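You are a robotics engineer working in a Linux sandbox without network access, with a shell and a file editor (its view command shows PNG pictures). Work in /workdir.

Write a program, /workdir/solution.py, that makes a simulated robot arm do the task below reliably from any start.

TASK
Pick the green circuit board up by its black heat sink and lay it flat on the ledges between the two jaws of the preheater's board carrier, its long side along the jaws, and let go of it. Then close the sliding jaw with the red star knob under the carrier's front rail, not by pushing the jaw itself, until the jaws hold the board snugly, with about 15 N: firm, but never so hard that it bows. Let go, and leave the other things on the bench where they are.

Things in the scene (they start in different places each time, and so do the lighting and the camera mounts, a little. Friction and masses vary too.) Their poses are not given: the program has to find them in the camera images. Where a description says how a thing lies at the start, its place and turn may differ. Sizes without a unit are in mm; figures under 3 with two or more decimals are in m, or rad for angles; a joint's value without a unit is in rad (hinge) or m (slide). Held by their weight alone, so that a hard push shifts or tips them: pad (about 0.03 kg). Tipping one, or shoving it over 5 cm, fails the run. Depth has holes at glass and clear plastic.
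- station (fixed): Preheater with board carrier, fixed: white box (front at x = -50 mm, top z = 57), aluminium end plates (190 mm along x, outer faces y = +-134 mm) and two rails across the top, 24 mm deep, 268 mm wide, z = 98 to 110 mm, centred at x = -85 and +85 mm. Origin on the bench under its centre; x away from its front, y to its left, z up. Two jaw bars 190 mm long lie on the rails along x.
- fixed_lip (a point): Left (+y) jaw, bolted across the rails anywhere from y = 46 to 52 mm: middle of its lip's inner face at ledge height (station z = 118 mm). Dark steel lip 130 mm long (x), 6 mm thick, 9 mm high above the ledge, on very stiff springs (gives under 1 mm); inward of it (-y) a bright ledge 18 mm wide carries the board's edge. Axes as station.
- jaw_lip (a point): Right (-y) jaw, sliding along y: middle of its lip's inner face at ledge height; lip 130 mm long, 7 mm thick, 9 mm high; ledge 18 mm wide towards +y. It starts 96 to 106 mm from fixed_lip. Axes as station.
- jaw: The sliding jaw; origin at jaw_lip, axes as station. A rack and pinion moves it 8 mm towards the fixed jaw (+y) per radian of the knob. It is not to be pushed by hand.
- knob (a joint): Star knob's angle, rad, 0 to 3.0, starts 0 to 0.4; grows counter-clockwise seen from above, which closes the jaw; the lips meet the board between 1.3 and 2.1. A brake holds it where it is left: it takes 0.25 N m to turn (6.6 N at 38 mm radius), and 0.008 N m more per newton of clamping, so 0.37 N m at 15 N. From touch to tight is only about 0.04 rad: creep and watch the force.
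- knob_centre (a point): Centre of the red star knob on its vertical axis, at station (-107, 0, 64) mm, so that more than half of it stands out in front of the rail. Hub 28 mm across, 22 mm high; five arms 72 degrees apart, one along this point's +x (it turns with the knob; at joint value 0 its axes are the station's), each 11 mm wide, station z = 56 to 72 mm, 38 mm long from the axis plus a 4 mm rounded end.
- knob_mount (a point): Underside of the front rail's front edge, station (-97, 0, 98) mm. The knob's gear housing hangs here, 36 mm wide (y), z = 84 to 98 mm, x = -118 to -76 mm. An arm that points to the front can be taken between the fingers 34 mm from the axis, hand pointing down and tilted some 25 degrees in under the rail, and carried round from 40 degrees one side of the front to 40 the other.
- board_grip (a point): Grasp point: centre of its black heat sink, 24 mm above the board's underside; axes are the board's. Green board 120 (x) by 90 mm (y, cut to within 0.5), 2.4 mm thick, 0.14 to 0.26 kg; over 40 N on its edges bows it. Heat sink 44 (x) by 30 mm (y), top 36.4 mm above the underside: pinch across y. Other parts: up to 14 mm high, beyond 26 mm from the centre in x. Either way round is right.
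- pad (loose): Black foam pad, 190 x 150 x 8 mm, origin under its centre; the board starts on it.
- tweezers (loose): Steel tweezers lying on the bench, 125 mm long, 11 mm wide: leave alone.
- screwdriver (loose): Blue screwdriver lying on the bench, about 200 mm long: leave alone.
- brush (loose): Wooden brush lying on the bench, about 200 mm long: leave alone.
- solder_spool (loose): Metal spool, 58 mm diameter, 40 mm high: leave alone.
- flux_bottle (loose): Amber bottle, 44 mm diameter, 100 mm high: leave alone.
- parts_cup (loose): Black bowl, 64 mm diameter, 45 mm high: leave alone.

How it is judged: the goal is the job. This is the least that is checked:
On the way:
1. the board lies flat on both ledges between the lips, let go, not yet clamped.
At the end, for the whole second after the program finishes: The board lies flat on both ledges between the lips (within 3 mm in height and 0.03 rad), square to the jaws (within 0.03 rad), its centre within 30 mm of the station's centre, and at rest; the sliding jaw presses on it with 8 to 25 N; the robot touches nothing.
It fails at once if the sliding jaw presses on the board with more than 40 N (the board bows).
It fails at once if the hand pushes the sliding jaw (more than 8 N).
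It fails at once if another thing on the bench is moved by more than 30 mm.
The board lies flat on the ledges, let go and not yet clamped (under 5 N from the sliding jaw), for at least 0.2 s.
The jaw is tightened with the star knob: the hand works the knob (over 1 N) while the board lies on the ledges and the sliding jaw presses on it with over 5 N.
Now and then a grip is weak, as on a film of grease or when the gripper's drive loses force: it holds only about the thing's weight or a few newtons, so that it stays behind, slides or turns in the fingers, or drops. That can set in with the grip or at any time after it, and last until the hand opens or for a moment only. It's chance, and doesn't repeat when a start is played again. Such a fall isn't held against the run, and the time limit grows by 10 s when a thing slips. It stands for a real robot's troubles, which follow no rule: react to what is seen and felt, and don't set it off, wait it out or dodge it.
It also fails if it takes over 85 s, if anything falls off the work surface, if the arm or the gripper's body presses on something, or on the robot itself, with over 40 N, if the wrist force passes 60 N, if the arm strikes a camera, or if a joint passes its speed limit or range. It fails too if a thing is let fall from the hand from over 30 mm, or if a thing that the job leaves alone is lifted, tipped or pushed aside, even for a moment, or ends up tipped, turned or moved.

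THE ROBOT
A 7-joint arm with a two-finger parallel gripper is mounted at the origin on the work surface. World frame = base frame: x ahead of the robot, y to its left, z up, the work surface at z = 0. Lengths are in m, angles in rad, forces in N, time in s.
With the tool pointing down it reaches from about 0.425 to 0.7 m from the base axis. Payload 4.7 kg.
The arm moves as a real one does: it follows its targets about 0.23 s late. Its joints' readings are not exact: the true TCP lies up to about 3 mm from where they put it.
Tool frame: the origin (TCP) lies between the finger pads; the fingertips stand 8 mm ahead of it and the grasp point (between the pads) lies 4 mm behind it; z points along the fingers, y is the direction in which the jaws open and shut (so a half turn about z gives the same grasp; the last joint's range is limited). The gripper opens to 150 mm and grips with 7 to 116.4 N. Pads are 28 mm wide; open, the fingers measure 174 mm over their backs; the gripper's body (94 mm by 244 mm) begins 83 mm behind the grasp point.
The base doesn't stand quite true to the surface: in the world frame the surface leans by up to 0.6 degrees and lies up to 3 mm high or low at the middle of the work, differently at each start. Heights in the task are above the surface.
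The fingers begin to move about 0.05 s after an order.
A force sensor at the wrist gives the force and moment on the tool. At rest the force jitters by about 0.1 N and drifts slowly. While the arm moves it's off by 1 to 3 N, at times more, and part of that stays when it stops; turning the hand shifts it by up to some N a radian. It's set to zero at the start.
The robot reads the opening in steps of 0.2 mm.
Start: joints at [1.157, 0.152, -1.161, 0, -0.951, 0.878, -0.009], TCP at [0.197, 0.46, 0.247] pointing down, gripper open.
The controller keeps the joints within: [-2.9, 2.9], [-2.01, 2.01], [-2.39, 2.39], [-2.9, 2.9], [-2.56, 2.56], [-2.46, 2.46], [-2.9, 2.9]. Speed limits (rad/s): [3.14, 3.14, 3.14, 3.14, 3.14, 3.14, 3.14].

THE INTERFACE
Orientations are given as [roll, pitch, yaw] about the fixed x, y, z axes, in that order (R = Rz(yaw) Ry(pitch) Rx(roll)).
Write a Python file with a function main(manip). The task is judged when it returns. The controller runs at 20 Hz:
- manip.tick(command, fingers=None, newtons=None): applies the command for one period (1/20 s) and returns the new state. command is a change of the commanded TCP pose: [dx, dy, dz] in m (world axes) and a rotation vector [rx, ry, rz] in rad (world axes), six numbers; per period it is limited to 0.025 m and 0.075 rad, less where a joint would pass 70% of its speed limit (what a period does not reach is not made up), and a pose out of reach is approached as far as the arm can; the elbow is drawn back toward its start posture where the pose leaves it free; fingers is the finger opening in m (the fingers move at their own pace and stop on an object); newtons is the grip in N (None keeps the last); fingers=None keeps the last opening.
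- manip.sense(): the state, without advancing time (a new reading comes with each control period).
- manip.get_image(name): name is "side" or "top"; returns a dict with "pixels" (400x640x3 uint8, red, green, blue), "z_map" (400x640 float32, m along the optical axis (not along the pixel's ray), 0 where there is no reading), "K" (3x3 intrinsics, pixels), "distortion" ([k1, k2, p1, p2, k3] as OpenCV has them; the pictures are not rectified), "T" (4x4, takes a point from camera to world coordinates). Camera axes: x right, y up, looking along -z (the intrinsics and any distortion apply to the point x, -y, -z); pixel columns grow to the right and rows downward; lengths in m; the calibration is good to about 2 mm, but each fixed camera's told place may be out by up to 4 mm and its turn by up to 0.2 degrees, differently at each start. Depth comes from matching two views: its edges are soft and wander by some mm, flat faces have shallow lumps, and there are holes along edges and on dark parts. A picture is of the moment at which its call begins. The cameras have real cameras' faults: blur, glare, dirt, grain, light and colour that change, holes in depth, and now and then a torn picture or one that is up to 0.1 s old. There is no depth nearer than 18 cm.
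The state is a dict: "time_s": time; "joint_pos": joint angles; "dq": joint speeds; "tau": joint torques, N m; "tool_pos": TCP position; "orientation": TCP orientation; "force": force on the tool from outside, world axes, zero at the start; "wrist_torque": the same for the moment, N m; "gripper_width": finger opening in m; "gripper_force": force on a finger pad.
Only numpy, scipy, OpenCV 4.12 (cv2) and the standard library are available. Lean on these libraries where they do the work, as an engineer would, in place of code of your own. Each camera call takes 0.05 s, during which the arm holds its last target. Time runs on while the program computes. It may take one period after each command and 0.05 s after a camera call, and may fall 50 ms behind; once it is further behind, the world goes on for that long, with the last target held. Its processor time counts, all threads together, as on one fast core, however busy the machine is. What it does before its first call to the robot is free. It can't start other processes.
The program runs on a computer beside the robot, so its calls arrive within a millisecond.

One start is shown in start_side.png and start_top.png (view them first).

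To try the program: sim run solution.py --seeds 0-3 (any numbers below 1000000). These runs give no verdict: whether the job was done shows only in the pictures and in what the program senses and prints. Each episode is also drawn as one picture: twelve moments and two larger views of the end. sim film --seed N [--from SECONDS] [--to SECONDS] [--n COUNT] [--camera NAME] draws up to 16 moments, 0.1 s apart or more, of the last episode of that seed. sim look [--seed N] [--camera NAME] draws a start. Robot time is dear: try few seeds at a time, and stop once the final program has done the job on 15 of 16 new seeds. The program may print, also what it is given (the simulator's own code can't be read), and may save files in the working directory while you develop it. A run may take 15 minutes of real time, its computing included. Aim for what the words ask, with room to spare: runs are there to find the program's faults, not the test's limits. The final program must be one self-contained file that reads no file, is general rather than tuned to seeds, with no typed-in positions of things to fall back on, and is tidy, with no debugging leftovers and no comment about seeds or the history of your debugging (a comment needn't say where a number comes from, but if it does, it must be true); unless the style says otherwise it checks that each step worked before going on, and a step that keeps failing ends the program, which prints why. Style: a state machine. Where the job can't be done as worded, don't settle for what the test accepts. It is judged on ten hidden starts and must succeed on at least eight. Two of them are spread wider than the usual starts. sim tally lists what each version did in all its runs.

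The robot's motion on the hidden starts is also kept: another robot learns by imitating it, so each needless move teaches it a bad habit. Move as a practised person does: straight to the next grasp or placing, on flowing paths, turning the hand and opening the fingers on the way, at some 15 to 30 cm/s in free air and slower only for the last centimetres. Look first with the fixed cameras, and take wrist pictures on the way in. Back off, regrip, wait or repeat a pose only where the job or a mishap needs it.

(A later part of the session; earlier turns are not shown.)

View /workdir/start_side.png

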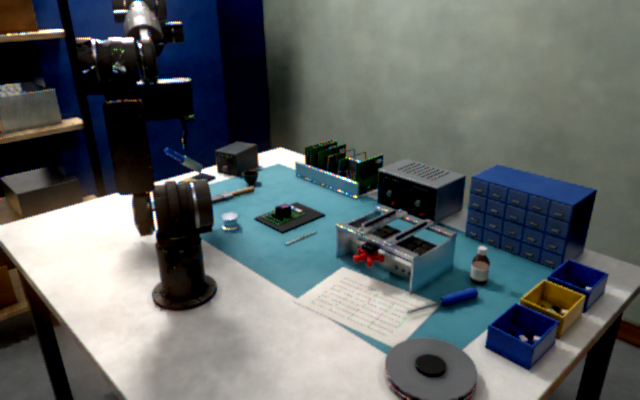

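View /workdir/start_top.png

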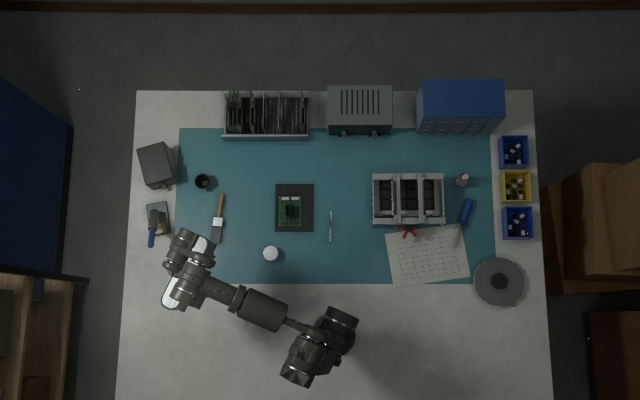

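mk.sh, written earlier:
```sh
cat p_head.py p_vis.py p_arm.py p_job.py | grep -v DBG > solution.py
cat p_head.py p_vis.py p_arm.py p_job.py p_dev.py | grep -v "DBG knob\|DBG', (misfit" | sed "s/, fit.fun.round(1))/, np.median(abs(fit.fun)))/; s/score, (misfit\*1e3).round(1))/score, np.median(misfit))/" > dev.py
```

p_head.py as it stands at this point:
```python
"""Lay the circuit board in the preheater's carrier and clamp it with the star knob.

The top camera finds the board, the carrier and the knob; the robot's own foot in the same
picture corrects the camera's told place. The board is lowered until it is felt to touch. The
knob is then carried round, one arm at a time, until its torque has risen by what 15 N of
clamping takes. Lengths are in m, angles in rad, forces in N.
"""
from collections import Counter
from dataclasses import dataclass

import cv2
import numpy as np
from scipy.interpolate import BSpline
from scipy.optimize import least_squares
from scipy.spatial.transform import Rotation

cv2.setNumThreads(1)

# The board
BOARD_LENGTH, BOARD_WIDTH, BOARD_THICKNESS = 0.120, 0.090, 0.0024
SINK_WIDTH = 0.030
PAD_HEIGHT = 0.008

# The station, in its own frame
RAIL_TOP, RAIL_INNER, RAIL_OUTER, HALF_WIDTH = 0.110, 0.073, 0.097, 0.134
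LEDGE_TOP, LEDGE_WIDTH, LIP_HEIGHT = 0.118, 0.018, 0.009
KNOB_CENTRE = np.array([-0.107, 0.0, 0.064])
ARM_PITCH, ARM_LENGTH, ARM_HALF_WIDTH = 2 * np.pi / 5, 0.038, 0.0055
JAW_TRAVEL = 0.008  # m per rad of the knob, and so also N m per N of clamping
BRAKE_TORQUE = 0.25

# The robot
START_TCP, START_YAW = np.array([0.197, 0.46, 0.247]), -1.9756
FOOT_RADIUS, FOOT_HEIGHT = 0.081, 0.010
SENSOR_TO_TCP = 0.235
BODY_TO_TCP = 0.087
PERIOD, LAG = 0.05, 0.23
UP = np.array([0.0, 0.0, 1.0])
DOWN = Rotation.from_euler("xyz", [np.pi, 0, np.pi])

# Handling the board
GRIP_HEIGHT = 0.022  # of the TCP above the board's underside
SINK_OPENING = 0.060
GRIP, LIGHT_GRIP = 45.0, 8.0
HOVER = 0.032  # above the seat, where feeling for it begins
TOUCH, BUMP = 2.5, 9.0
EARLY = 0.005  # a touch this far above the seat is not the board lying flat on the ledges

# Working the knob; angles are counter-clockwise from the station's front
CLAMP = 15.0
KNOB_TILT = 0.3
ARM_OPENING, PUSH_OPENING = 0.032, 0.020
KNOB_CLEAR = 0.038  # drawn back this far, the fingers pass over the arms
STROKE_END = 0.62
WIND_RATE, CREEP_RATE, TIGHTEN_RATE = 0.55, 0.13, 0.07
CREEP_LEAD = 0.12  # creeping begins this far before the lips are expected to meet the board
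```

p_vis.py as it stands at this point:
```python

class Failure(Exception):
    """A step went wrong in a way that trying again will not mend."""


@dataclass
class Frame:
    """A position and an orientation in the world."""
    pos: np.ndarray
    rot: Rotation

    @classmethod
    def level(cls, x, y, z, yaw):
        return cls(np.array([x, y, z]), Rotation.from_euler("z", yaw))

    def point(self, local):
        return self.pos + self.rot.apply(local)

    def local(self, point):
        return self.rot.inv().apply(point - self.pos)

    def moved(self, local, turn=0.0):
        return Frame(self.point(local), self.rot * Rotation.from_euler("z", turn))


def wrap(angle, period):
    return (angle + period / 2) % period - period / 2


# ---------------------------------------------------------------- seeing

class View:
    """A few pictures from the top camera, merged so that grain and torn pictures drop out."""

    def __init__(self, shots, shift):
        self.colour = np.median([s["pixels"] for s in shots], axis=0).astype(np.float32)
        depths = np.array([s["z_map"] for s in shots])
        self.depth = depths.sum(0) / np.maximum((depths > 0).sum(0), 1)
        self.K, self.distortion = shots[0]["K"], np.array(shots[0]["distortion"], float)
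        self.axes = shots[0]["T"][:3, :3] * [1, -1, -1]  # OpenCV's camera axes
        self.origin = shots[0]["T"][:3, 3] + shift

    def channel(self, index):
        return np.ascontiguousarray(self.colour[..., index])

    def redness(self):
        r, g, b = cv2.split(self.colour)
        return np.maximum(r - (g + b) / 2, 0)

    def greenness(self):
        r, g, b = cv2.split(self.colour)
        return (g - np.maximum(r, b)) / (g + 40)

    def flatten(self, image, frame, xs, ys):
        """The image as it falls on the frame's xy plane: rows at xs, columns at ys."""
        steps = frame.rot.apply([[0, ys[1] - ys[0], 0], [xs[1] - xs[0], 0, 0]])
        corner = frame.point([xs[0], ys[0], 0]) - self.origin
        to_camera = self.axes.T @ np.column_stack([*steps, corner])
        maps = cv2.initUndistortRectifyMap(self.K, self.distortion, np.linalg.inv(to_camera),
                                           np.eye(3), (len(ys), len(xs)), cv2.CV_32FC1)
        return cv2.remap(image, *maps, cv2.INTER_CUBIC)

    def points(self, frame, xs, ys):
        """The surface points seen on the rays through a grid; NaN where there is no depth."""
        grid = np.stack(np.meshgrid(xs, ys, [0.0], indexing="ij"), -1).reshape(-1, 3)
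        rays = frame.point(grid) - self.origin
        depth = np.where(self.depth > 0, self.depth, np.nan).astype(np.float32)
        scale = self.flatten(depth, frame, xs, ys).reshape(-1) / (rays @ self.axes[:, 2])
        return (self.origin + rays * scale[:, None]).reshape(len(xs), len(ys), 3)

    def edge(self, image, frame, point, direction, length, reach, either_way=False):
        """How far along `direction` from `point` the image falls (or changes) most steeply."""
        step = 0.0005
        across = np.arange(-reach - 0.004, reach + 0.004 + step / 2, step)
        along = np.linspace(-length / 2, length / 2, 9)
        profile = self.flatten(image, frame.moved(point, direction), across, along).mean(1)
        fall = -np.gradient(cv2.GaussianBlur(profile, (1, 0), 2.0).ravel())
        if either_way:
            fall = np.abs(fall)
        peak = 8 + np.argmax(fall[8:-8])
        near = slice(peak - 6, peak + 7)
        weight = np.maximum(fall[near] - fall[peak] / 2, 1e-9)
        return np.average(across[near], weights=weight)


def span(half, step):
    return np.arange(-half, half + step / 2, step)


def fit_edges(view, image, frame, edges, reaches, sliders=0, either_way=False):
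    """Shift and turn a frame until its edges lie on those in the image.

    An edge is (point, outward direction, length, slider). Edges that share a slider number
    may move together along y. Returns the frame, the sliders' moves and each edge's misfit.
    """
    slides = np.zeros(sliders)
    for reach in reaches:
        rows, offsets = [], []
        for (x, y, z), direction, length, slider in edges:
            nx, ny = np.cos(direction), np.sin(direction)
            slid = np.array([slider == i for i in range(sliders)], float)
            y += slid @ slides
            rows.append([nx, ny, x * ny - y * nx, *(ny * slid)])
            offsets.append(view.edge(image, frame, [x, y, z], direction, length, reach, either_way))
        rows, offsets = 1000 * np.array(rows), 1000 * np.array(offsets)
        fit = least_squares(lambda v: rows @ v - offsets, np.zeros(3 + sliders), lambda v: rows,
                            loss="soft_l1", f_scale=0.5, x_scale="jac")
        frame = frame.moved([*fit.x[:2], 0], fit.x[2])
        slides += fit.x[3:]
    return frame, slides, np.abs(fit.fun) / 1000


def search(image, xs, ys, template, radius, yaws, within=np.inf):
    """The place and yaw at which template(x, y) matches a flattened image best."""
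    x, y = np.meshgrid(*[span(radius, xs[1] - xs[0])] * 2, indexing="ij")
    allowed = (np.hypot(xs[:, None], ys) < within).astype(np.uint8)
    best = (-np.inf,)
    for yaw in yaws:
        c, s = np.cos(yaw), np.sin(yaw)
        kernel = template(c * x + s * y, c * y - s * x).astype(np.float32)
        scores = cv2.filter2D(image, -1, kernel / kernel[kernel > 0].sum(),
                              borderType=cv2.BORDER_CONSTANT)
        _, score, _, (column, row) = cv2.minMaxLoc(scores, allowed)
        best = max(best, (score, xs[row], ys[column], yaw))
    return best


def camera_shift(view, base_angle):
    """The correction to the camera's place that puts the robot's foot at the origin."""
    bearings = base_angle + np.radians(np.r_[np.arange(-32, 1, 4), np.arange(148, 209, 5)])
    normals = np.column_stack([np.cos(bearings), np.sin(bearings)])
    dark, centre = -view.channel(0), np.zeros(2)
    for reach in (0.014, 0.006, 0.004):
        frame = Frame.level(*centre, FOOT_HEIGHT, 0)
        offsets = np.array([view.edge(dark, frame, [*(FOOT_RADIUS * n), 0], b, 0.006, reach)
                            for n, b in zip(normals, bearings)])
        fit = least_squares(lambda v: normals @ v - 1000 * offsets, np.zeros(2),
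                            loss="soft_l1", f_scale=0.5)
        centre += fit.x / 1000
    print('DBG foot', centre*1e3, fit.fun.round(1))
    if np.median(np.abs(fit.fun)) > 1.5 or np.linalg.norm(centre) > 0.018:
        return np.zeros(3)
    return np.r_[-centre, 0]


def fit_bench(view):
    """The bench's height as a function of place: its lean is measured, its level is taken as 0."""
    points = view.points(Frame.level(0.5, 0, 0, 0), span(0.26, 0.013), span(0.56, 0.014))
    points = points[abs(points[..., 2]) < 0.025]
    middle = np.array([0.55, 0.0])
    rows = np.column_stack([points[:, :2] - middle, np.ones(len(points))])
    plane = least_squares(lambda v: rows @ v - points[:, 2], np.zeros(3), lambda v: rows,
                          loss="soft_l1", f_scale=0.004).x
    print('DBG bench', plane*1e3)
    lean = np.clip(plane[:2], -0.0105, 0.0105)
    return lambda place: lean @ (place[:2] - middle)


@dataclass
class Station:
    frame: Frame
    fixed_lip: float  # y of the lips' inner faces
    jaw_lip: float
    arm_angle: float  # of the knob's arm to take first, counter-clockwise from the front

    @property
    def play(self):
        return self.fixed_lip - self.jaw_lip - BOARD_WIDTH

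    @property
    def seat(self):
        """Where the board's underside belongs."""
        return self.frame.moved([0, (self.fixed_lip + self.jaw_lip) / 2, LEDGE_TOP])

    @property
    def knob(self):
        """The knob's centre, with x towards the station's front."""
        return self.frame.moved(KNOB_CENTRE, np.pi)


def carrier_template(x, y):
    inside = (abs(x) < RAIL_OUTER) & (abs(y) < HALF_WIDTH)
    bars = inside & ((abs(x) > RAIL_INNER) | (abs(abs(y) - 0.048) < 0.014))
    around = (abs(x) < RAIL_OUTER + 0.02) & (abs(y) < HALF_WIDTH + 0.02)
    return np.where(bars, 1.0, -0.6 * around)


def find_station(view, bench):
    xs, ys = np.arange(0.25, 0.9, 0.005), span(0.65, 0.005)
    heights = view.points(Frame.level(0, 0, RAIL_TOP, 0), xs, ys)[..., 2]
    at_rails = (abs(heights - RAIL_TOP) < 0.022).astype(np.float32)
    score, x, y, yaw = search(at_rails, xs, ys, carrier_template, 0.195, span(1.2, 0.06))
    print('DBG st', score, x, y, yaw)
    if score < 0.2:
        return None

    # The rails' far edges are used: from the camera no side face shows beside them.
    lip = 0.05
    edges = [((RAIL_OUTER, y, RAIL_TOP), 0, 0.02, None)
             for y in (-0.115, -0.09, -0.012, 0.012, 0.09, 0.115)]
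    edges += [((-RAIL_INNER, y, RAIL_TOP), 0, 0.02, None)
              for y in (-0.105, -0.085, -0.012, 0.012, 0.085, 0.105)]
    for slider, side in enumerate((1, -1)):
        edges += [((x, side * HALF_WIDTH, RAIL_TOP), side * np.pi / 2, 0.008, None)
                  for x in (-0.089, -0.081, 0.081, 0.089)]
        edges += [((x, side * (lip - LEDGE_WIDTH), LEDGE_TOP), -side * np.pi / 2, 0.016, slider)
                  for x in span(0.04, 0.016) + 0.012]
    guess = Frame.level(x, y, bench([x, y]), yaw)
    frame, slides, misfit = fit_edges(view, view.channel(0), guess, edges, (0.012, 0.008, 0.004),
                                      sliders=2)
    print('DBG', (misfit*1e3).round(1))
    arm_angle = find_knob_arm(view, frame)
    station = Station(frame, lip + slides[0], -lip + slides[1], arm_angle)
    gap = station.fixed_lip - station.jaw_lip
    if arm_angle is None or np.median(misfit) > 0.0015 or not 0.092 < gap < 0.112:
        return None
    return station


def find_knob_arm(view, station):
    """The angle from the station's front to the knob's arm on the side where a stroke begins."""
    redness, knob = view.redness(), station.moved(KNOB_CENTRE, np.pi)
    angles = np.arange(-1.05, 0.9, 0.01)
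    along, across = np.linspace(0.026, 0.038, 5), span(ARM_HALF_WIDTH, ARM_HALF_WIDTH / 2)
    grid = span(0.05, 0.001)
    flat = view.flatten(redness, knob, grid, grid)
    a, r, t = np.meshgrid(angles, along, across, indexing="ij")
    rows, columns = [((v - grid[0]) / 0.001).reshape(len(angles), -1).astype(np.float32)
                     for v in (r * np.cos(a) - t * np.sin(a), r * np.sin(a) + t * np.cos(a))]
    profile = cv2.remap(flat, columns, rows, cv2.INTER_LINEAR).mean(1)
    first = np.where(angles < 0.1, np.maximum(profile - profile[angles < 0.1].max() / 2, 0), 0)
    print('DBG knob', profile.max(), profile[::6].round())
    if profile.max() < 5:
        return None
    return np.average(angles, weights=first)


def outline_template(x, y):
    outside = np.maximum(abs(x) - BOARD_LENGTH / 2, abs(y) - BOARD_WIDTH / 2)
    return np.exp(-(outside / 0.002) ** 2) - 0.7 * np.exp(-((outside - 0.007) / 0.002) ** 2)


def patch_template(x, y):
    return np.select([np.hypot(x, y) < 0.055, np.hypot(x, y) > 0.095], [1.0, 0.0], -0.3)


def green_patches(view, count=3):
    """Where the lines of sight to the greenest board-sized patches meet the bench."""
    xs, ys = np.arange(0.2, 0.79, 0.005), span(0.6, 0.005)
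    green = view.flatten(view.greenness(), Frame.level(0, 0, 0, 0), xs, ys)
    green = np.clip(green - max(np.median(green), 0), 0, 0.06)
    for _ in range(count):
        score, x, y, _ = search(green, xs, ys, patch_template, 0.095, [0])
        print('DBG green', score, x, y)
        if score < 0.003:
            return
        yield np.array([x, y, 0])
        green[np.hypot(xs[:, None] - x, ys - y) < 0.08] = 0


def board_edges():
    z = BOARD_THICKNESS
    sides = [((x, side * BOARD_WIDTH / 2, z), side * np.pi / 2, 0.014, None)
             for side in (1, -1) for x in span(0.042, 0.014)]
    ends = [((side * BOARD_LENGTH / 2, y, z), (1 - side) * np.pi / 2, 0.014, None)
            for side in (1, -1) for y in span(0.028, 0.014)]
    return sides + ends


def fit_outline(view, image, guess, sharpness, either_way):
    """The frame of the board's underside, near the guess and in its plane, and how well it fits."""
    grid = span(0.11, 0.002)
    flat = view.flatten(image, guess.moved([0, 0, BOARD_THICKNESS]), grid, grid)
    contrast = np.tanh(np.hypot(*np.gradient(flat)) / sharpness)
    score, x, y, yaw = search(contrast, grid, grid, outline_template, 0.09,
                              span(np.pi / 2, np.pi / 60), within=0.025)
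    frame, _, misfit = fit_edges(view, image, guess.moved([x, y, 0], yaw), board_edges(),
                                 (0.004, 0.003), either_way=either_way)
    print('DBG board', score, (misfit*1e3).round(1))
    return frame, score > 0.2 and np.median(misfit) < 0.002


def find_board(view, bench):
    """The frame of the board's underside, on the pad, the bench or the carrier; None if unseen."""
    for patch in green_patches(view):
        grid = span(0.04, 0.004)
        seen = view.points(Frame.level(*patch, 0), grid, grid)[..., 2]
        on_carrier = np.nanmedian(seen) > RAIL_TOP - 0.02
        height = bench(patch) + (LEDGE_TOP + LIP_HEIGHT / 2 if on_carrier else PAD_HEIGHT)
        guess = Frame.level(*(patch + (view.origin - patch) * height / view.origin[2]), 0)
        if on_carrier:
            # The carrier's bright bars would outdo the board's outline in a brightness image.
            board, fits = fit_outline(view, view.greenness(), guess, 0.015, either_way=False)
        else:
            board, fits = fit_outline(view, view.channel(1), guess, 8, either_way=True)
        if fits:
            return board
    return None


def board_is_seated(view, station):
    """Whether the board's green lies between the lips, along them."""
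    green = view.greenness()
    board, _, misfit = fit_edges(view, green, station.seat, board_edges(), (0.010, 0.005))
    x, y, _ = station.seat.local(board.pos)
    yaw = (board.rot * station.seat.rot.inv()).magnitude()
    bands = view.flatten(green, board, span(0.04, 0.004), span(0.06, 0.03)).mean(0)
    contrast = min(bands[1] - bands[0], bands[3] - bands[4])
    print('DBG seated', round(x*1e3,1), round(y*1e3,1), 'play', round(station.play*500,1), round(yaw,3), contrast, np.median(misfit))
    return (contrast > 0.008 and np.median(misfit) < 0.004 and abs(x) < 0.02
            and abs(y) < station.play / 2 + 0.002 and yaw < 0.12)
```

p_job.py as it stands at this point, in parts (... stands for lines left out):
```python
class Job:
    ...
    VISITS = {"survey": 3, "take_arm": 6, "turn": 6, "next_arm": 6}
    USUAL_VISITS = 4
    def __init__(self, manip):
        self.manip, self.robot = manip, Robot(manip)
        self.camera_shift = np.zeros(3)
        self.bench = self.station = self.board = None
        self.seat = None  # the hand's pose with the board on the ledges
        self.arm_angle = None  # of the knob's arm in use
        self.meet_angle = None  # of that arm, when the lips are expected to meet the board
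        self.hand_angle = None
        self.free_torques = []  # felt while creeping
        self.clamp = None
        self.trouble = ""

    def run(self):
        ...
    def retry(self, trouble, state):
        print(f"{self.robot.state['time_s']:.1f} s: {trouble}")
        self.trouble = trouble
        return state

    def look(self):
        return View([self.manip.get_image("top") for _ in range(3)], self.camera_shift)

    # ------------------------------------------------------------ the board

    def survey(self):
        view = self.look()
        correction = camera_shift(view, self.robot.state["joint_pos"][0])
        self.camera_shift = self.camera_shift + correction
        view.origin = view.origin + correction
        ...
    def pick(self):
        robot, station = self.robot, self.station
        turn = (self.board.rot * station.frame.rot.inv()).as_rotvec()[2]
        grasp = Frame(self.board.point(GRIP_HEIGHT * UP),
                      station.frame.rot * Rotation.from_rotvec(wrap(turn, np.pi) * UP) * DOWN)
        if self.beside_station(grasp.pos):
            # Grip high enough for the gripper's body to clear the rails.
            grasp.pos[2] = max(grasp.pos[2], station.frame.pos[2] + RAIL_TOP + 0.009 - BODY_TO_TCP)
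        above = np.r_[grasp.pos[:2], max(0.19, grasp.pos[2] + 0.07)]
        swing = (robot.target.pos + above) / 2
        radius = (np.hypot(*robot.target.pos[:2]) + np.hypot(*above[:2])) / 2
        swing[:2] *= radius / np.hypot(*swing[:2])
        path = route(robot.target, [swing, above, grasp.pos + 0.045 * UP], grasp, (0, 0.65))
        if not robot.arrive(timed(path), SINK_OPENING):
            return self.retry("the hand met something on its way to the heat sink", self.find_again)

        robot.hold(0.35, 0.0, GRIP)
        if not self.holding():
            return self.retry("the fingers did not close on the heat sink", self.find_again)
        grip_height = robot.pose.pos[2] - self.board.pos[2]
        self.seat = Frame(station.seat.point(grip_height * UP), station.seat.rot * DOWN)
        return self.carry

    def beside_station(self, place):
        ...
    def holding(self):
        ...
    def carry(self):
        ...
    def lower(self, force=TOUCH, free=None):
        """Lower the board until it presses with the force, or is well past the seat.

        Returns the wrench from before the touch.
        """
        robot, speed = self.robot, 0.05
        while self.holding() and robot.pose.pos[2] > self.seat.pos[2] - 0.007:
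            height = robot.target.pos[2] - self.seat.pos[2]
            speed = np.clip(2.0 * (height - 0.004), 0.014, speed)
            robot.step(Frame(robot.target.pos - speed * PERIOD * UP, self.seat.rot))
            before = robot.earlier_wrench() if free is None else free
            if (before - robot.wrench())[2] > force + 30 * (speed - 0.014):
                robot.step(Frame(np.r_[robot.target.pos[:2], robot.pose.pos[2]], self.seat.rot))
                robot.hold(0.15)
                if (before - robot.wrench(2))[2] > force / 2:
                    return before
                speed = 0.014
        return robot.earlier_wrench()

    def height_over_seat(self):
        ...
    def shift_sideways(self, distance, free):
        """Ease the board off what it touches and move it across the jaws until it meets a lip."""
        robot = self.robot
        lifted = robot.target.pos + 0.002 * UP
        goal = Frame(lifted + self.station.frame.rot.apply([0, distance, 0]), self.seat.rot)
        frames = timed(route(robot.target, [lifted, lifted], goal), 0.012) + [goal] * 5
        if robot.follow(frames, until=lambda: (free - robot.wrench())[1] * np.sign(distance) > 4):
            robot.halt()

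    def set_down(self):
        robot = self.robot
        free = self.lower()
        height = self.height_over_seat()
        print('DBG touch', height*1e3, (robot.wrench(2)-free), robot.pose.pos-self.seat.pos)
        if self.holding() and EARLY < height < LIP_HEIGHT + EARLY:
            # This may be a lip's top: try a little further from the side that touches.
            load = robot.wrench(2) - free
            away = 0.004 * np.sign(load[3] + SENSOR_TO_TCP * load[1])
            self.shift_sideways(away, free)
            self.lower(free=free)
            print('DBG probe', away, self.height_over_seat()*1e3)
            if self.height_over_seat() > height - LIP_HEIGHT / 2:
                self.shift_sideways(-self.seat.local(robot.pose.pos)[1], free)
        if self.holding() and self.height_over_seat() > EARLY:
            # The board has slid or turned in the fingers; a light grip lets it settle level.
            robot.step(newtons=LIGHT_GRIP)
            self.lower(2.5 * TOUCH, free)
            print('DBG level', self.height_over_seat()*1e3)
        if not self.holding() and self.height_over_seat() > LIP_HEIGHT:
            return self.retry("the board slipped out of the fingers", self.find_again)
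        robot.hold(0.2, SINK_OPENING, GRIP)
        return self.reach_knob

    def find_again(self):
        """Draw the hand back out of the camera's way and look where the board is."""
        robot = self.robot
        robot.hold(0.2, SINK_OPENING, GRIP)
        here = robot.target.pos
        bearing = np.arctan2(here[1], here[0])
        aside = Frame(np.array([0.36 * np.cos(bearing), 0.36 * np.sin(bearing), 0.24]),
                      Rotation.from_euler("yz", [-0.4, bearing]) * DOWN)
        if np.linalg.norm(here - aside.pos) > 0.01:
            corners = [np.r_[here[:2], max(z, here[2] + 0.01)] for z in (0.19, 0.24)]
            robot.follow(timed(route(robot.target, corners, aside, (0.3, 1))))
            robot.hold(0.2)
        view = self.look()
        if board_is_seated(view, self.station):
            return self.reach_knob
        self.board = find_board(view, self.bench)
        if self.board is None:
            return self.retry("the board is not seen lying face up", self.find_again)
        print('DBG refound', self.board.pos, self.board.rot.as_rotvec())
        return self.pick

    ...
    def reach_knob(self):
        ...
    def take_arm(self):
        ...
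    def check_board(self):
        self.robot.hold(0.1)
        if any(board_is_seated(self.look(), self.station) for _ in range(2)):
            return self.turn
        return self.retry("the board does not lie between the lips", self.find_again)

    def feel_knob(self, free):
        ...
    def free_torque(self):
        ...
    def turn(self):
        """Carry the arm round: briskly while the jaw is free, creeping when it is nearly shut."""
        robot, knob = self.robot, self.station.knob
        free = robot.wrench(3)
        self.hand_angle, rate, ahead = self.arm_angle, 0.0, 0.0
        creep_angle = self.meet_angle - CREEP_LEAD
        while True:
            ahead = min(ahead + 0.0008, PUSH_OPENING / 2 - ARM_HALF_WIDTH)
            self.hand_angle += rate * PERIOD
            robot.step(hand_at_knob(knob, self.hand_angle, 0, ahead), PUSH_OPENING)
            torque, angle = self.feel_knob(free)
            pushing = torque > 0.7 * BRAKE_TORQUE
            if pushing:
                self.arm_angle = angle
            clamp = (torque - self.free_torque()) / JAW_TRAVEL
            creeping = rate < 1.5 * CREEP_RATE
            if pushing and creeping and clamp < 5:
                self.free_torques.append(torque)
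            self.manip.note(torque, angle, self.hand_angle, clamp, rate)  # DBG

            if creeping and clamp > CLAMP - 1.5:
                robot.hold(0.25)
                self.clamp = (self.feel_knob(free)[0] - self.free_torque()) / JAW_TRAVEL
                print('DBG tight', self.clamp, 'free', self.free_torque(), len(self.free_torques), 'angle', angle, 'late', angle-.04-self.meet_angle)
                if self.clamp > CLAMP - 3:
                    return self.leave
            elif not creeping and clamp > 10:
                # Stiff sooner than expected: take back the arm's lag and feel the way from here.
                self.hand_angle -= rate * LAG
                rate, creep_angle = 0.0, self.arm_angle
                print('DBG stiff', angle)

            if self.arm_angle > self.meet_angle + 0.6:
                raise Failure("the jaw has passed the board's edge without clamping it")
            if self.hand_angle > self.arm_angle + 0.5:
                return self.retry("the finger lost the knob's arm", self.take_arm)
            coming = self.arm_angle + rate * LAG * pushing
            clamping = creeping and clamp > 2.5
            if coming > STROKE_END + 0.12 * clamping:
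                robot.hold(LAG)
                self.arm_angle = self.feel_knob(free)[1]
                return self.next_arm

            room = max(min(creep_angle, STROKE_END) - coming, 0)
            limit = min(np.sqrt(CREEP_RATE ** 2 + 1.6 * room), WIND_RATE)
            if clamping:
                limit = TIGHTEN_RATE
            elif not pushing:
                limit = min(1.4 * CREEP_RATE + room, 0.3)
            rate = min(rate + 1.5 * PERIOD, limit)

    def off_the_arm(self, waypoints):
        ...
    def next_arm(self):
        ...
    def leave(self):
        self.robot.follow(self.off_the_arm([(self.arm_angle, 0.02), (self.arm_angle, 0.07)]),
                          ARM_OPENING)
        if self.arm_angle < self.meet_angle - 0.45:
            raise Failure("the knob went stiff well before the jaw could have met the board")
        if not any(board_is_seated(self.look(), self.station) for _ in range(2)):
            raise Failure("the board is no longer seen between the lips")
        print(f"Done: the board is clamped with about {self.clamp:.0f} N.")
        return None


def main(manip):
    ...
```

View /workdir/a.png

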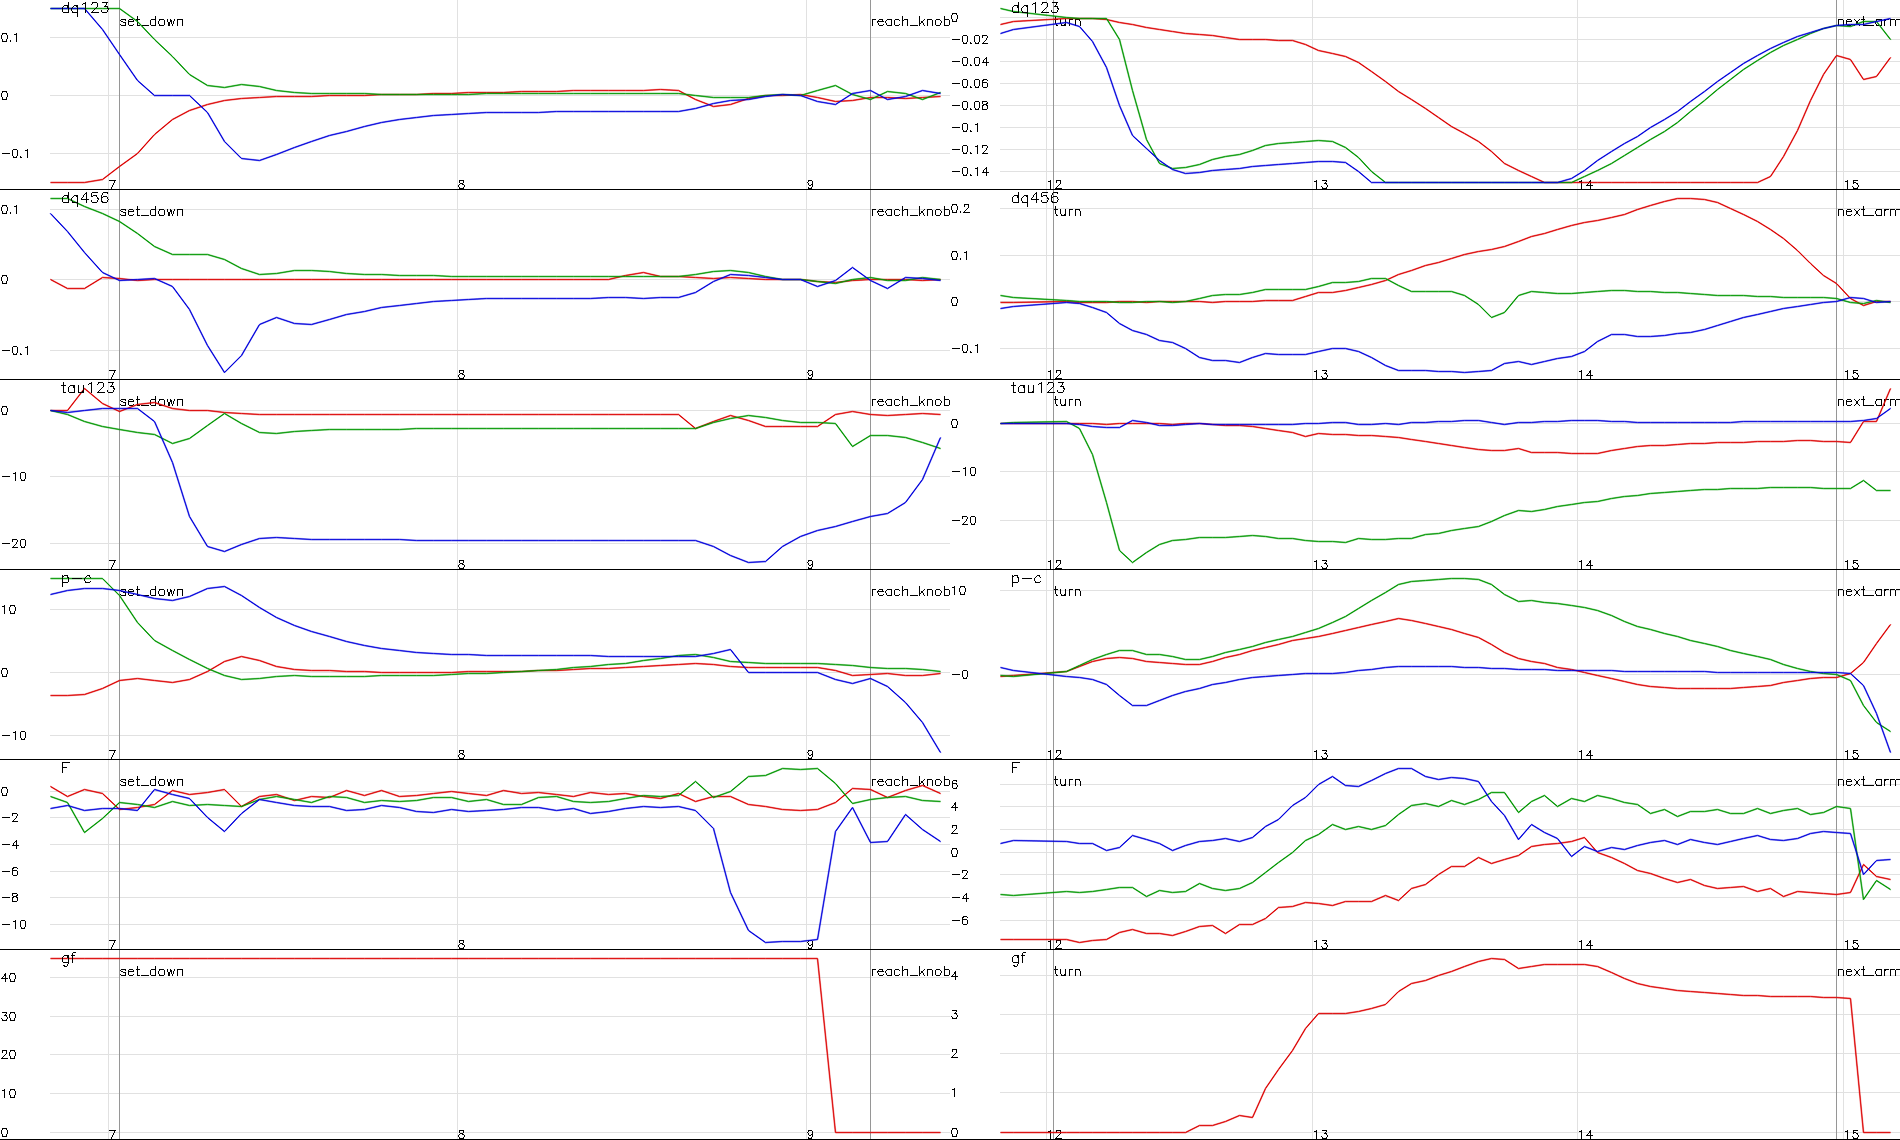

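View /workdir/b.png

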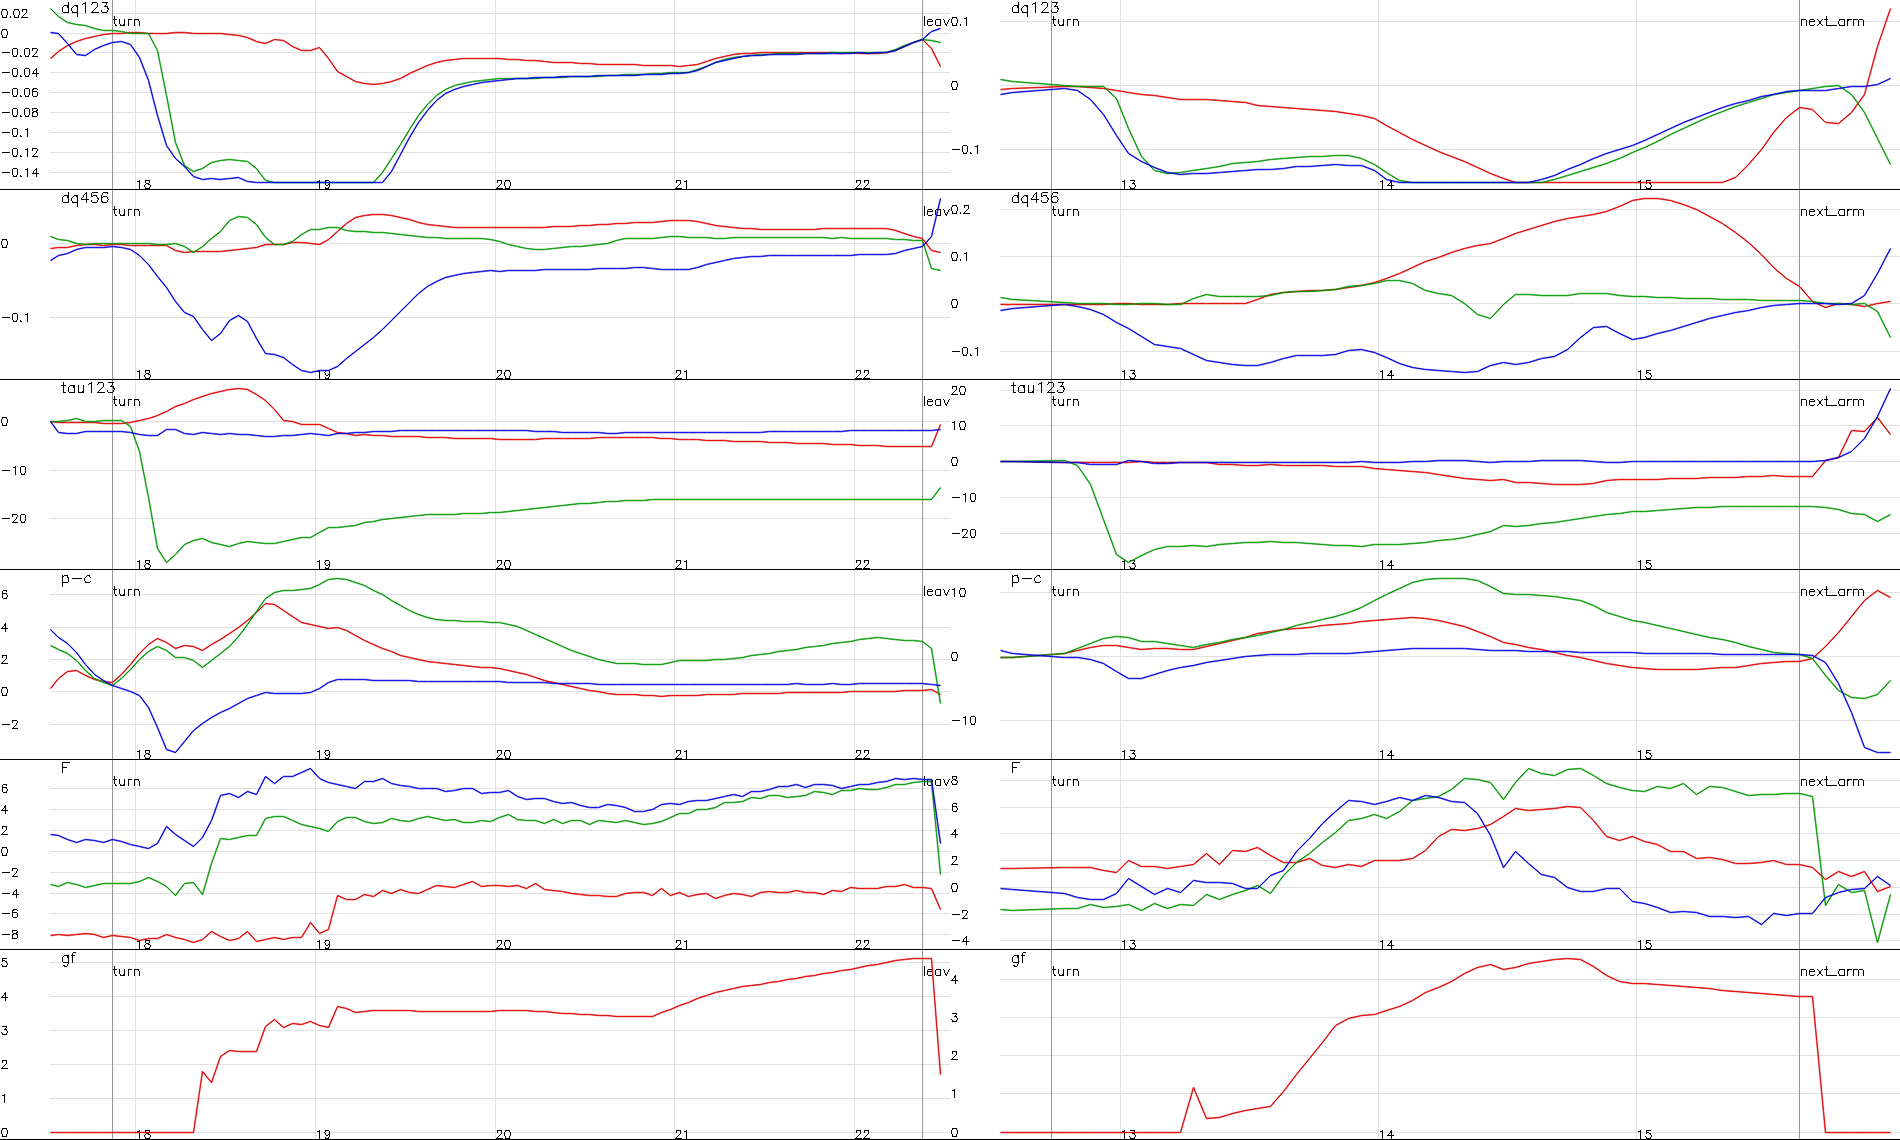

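```bash
cd /workdir; python3 - <<'E'
def sub(f,*prs):
    s=open(f).read()
    for a,b in prs:
        assert s.count(a)==1,(f,a,s.count(a))
        s=s.replace(a,b)
    open(f,'w').write(s)
sub('p_head.py',("CREEP_LEAD = 0.12 ","CREEP_LEAD = 0.25 "),("KNOB_CENTRE =","LEDGE_BLOOM = 0.0008  # a bright ledge looks this much wider than it is\nKNOB_CENTRE ="))
sub('p_vis.py',("lip + slides[0], -lip + slides[1]","lip + slides[0], -lip + slides[1]"),
("    lip = 0.05\n","    lip = 0.05\n    ledge_edge = lip - LEDGE_WIDTH - LEDGE_BLOOM\n"),("side * (lip - LEDGE_WIDTH), LEDGE_TOP","side * ledge_edge, LEDGE_TOP"),
('''def board_is_seated(view, station):
    """Whether the board's green lies between the lips, along them."""''','''def board_is_seated(view, station, slack):
    """Whether the board's green lies between the lips, give or take the slack."""'''),
("abs(y) < station.play / 2 + 0.002 and yaw < 0.12","abs(y) + yaw * BOARD_LENGTH / 2 < station.play / 2 + slack"))
sub('p_job.py',
('''        robot, speed = self.robot, 0.05
''','''        robot, speed, trim = self.robot, 0.05, np.zeros(2)
'''),
('''            robot.step(Frame(robot.target.pos - speed * PERIOD * UP, self.seat.rot))
''','''            # Joint friction makes the hand wander sideways on the way down; steer against it.
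            error = (self.seat.pos - robot.pose.pos)[:2] * smoothstep((0.026 - height) / 0.01)
            trim += 1.5 * PERIOD * error
            xy = self.seat.pos[:2] + np.clip(trim + 0.7 * error, -0.004, 0.004)
            robot.step(Frame(np.r_[xy, robot.target.pos[2] - speed * PERIOD], self.seat.rot))
'''),
('''        """Ease the board off what it touches and move it across the jaws until it meets a lip."""
        robot = self.robot
        lifted = robot.target.pos + 0.002 * UP
        goal = Frame(lifted + self.station.frame.rot.apply([0, distance, 0]), self.seat.rot)
''','''        """Ease the board off what it touches and move its seat across the jaws, up to a lip."""
        robot = self.robot
        lifted = robot.target.pos + 0.003 * UP
        aim = self.seat.pos + self.station.frame.rot.apply([0, distance, 0])
        goal = Frame(np.r_[aim[:2], lifted[2]], self.seat.rot)
'''),
('''> 4):
            robot.halt()
''','''> 4):
            robot.halt()
        self.seat = Frame(np.r_[robot.target.pos[:2], aim[2]], self.seat.rot)
'''),
("self.shift_sideways(-self.seat.local(robot.pose.pos)[1], free)","self.shift_sideways(-away, free)\n                self.lower(free=free)"),
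("        robot.hold(0.2, SINK_OPENING, GRIP)\n        return self.reach_knob","        self.felt_seated = self.holding() and self.height_over_seat() < EARLY\n        robot.hold(0.2, SINK_OPENING, GRIP)\n        return self.reach_knob"),
("        self.arm_angle = None ","        self.felt_seated = False\n        self.arm_angle = None "),
("        if board_is_seated(view, self.station):\n","        self.felt_seated = False\n        if board_is_seated(view, self.station, slack=-0.001):\n"),
("        if any(board_is_seated(self.look(), self.station) for _ in range(2)):\n            return self.turn","        if self.sees_board_seated(0.004 if self.felt_seated else 0.0):\n            return self.turn"),
("not any(board_is_seated(self.look(), self.station) for _ in range(2))","not self.sees_board_seated(0.005)"),
("    # ------------------------------------------------------------ the board","    def sees_board_seated(self, slack):\n        return any(board_is_seated(self.look(), self.station, slack) for _ in range(2))\n\n    # ------------------------------------------------------------ the board"),
("        creep_angle = self.meet_angle - CREEP_LEAD\n","        brisk_from, brisk_to = -np.inf, min(self.meet_angle - CREEP_LEAD, STROKE_END)\n"),
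("rate, creep_angle = 0.0, self.arm_angle","rate, brisk_from = 0.0, self.arm_angle + 0.1"),
("room = max(min(creep_angle, STROKE_END) - coming, 0)","room = max(brisk_to - coming, 0) if self.arm_angle > brisk_from else 0"),
("creeping and clamp < 5:","creeping and abs(clamp) < 5:"),
("self.arm_angle + 0.5:","self.arm_angle + 0.65:"),
("self.meet_angle + 0.6:","self.meet_angle + 0.5:"),
("        if not self.holding():\n            return self.retry(\"the fingers","        print('DBG grip', robot.opening, robot.state['gripper_force'])\n        if not self.holding():\n            return self.retry(\"the fingers"),
)
E
sed -i 's/DBG knob\\|/DBG knob\\|DBG st.,\\|DBG bench\\|/' mk.sh; sh mk.sh; sim run dev.py --seeds 4-11 | grep -v "drawn\|printed"
```

```text
seed 4: ran (24.51 s, 0.11 s of it while the program computed)
  peaks (forces smoothed over 0.04 s; joint_speed as a share of its limit): {'wrist_N': 11.72, 'joint_speed': 0.41}
    DBG foot [-3.5906 -0.5197] 0.24946381773351872
    DBG green 0.047472354024648666 0.5050000000000003 -0.08999999999999952
    DBG board 0.6939906477928162 0.0011147031938009682
    DBG [ 0.5697  0.2659 -0.0005] -0.17038041064196582 play 0.01315350070424881 a0 -0.25732875699942803 y0 -54.35440313949543 board [ 0.5111 -0.0883  0.0083] 0.3768827883063017
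    DBG grip 0.029929 44.47631657123566
    DBG touch 1.6071177024317151 [ 0.7764 -0.6427 -9.3054  0.5001  0.5277  0.0297] [-0.      0.      0.0016]
    DBG seated 1.6 -1.4 play 6.6 0.034 0.20818572 0.0018735499076823698
    DBG tight 16.09740779050991 free 0.25513332358986196 24 angle 0.14421505212705588 late -0.026006717468700064
    DBG seated 3.8 7.8 play 6.6 0.006 0.20239626 0.0014081537520646134
    Done: the board is clamped with about 16 N.
    logs/88287.pkl [(0.05, 'survey'), (0.31, 'pick'), (4.56, 'carry'), (6.86, 'set_down'), (8.81, 'reach_knob'), (11.51, 'check_board'), (11.76, 'turn'), (15.71, 'next_arm'), (18.51, 'turn'), (22.11, 'leave')]
seed 5: ran (24.38 s, 0.13 s of it while the program computed)
  peaks (forces smoothed over 0.04 s; joint_speed as a share of its limit): {'wrist_N': 12.7, 'joint_speed': 0.43}
    DBG foot [-0.8829  1.8218] 0.32606282830533795
    DBG green 0.045549485832452774 0.6100000000000003 0.24000000000000077
    DBG board 0.7243028283119202 0.0006269301530153935
    DBG [ 0.624  -0.2513 -0.0023] -0.08976498131722747 play 0.013686582217487614 a0 -0.4474142141049698 y0 -54.36242511794064 board [0.6141 0.2366 0.0103] -0.4209419614324045
    DBG grip 0.029756 45.014036893844604
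    DBG touch 0.4195626233543803 [  0.8788   1.8546 -11.3977  -1.0585   0.4211   0.0296] [0.0008 0.0013 0.0004]
    DBG seated 1.3 0.3 play 6.8 0.022 0.20641984 0.0011703705999213825
    DBG tight 16.52669983515468 free 0.2777531394976679 36 angle -0.06660300922357364 late -0.11337451086863831
    DBG seated 1.0 7.0 play 6.8 0.015 0.1925265 0.0009773618274111474
    Done: the board is clamped with about 17 N.
    logs/71777.pkl [(0.05, 'survey'), (0.33, 'pick'), (4.48, 'carry'), (7.18, 'set_down'), (9.28, 'reach_knob'), (11.98, 'check_board'), (12.23, 'turn'), (15.18, 'next_arm'), (17.98, 'turn'), (21.93, 'leave')]
seed 6: ran (26.37 s, 0.12 s of it while the program computed)
  peaks (forces smoothed over 0.04 s; joint_speed as a share of its limit): {'wrist_N': 14.44, 'joint_speed': 0.44}
    DBG foot [-1.1474 -5.504 ] 0.15373736186370335
    DBG green 0.04954712465405464 0.5400000000000003 -0.11999999999999955
    DBG board 0.5523526072502136 0.00070294845325242
    DBG [0.459  0.2478 0.0005] -0.04688313400397233 play 0.010588509225112758 a0 -0.5656311859334952 y0 -54.177208410306584 board [ 0.546  -0.1222  0.008 ] -0.31565224097874434
    DBG grip 0.029756 44.996631145477295
    DBG touch 0.7478119203468414 [  1.9901  -1.0028 -12.5507   0.2879   0.3495   0.0132] [0.     0.     0.0007]
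    DBG seated -0.3 3.5 play 5.3 0.019 0.24424599 0.0007771259946462347
    DBG stiff -0.06383011575485875
    DBG tight 16.89956165102602 free 0.26009250402603856 52 angle -0.41192836185686055 late 0.04677623237345724
    DBG seated -0.5 5.6 play 5.3 0.013 0.23349753 0.0014353416826579533
    Done: the board is clamped with about 17 N.
    logs/31210.pkl [(0.05, 'survey'), (0.32, 'pick'), (4.92, 'carry'), (7.27, 'set_down'), (9.32, 'reach_knob'), (12.02, 'check_board'), (12.27, 'turn'), (16.67, 'next_arm'), (20.52, 'turn'), (23.82, 'leave')]
seed 7: ran (24.2 s, 0.1 s of it while the program computed)
  peaks (forces smoothed over 0.04 s; joint_speed as a share of its limit): {'wrist_N': 13.27, 'joint_speed': 0.44}
    DBG foot [ 1.3097 -3.1247] 0.27080750446022356
    DBG green 0.04873565211892128 0.5750000000000004 0.32000000000000084
    DBG board 0.7048795223236084 0.0009624238501332717
    DBG [ 0.5789 -0.2926 -0.002 ] -0.10852795763983049 play 0.009580875905615627 a0 -0.2961642710566431 y0 -54.35248248806744 board [0.5809 0.324  0.0105] 0.5711375994636732
    DBG grip 0.029756 44.990331530570984
    DBG touch -0.41793618597010807 [-0.3451  1.3075 -8.6479 -0.7261  0.3587  0.0651] [ 0.      0.0006 -0.0004]
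    DBG seated 0.9 2.1 play 4.8 0.013 0.21859068 0.0021936882790437222
    DBG tight 16.5910977522188 free 0.25716343264951275 49 angle -0.24935944537107596 late 0.06583239891953119
    DBG seated 1.6 5.3 play 4.8 0.003 0.23245433 0.0017238561178454653
    Done: the board is clamped with about 17 N.
    logs/32662.pkl [(0.05, 'survey'), (0.3, 'pick'), (3.7, 'carry'), (6.8, 'set_down'), (8.9, 'reach_knob'), (11.6, 'check_board'), (11.85, 'turn'), (14.75, 'next_arm'), (17.6, 'turn'), (21.7, 'leave')]
seed 8: ran (25.68 s, 0.13 s of it while the program computed)
  peaks (forces smoothed over 0.04 s; joint_speed as a share of its limit): {'wrist_N': 13.2, 'joint_speed': 0.45}
    DBG foot [ 0.6715 -0.202 ] 0.5406606047561489
    DBG green 0.048442550003528595 0.5550000000000004 -0.25499999999999967
    DBG board 0.6566949486732483 0.0005986208498938138
    DBG [ 0.569   0.2535 -0.    ] 0.11078013815125043 play 0.010452627655985758 a0 -0.3750069217604899 y0 -54.989553241984 board [ 0.5597 -0.2575  0.008 ] -0.32477356874332675
    DBG grip 0.029756 44.99350547790527
    DBG touch -0.5836861597251775 [  1.9611  -1.0855 -11.968    0.2419   0.5101  -0.0017] [ 0.      0.0001 -0.0006]
    DBG seated -2.1 -0.5 play 5.2 0.004 0.20052469 0.0013809020678984426
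    DBG tight 16.094487532225738 free 0.2573543141562006 45 angle -0.3203799936780736 late -0.0353144674798862
    DBG seated 2.2 5.3 play 5.2 0.008 0.18727192 0.0020402680003243313
    Done: the board is clamped with about 16 N.
    logs/59223.pkl [(0.05, 'survey'), (0.33, 'pick'), (5.33, 'carry'), (8.08, 'set_down'), (10.23, 'reach_knob'), (12.93, 'check_board'), (13.18, 'turn'), (16.68, 'next_arm'), (19.53, 'turn'), (23.13, 'leave')]
seed 9: ran (27.87 s, 0.17 s of it while the program computed)
  peaks (forces smoothed over 0.04 s; joint_speed as a share of its limit): {'wrist_N': 13.16, 'joint_speed': 0.45}
    DBG foot [4.3287 2.1513] 0.5078528904850813
    DBG green 0.04559433460235596 0.5050000000000003 -0.11999999999999955
    DBG board 0.5216894745826721 0.0004215415833514098
    DBG [ 0.575   0.2769 -0.0008] 0.15738257727883015 play 0.01465796483916701 a0 -0.5724961111934574 y0 -53.54855282777691 board [ 0.5115 -0.1209  0.0086] -0.09628889520530261
    DBG grip 0.029756 44.98728811740875
    DBG touch -0.7132039390532752 [  2.0796   0.0935 -11.8323   0.043    0.6136  -0.0028] [ 0.0001  0.0001 -0.0007]
    DBG seated 0.5 -1.2 play 7.3 0.007 0.21899682 0.0005836920609620227
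    DBG stiff 0.2370693889350405
    DBG tight 3.516457162087878 free 0.25 0 angle 0.29191777305661204 late -1.0078317206458067
    DBG stiff 0.5358859673469765
    DBG tight 16.167927129848206 free 0.2546977251481396 59 angle 0.0713208674827141 late 0.028208435216212614
    DBG seated 1.5 9.2 play 7.3 0.008 0.21699874 0.0009838630579543258
    Done: the board is clamped with about 16 N.
    logs/32213.pkl [(0.05, 'survey'), (0.37, 'pick'), (4.77, 'carry'), (7.17, 'set_down'), (9.32, 'reach_knob'), (12.02, 'check_board'), (12.27, 'turn'), (17.17, 'next_arm'), (21.02, 'turn'), (25.42, 'leave')]
seed 10: ran (20.52 s, 0.12 s of it while the program computed)
  peaks (forces smoothed over 0.04 s; joint_speed as a share of its limit): {'wrist_N': 12.41, 'joint_speed': 0.3}
    DBG foot [-0.6734  2.9437] 0.13568077843952397
    DBG green 0.0504973903298378 0.5550000000000004 -0.23499999999999965
    DBG board 0.6794574856758118 0.0009448758650859747
    DBG [0.5688 0.2214 0.0013] -0.14391295894883815 play 0.013280829661553417 a0 -0.3887041498185094 y0 -53.92222359575188 board [ 0.5608 -0.2337  0.0065] -0.018745638758134633
    DBG grip 0.029756 45.001285672187805
    DBG touch -1.2458516307746192 [  2.4513   0.0564 -13.1347   0.6308   0.4539   0.0788] [ 0.0002  0.0002 -0.0012]
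    DBG seated 2.7 -1.2 play 6.6 0.022 0.20100011 0.0009894565139628407
    DBG stiff 0.41656321113653416
    DBG tight 9.461045915885043 free 0.25 0 angle 0.47243152773791636 late -0.8389680301377512
    DBG tight 13.732201642635632 free 0.25 0 angle 0.621874134130997 late -0.6895254237446706
    Stopped: the knob went stiff well before the jaw could have met the board
    logs/91567.pkl [(0.05, 'survey'), (0.33, 'pick'), (5.17, 'carry'), (7.78, 'set_down'), (9.97, 'reach_knob'), (12.68, 'check_board'), (12.93, 'turn'), (18.32, 'leave')]
seed 11: ran (27.42 s, 0.12 s of it while the program computed)
  peaks (forces smoothed over 0.04 s; joint_speed as a share of its limit): {'wrist_N': 13.72, 'joint_speed': 0.4}
    DBG foot [-6.1615 -0.6376] 0.43166650168249154
    DBG green 0.04253073409199715 0.6200000000000003 -0.14999999999999958
    DBG board 0.6655940413475037 0.001223691006554034
    DBG [ 0.545   0.2555 -0.0009] -0.18413457462235613 play 0.010570316343783984 a0 -0.43338191297346224 y0 -54.13731197115452 board [ 0.6314 -0.1497  0.0088] -0.051803356467434135
    DBG grip 0.029756 44.99569237232208
    DBG touch 0.12522410428517095 [ 0.4601 -0.4609 -8.2087  0.4347 -0.0098  0.0197] [0.0003 0.0001 0.0001]
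    DBG seated 1.6 0.5 play 5.3 0.001 0.13437934 0.0008638173826878374
    DBG tight 15.655400324966879 free 0.25372496794870725 82 angle -0.2193462373901461 late 0.10938319404623548
    DBG seated 1.9 5.7 play 5.3 0.008 0.11966218 0.0009366332446708789
    Done: the board is clamped with about 16 N.
    logs/22430.pkl [(0.05, 'survey'), (0.32, 'pick'), (5.02, 'carry'), (7.47, 'set_down'), (9.52, 'reach_knob'), (12.57, 'check_board'), (12.82, 'turn'), (16.72, 'next_arm'), (19.52, 'turn'), (24.77, 'leave')]
8 run
```

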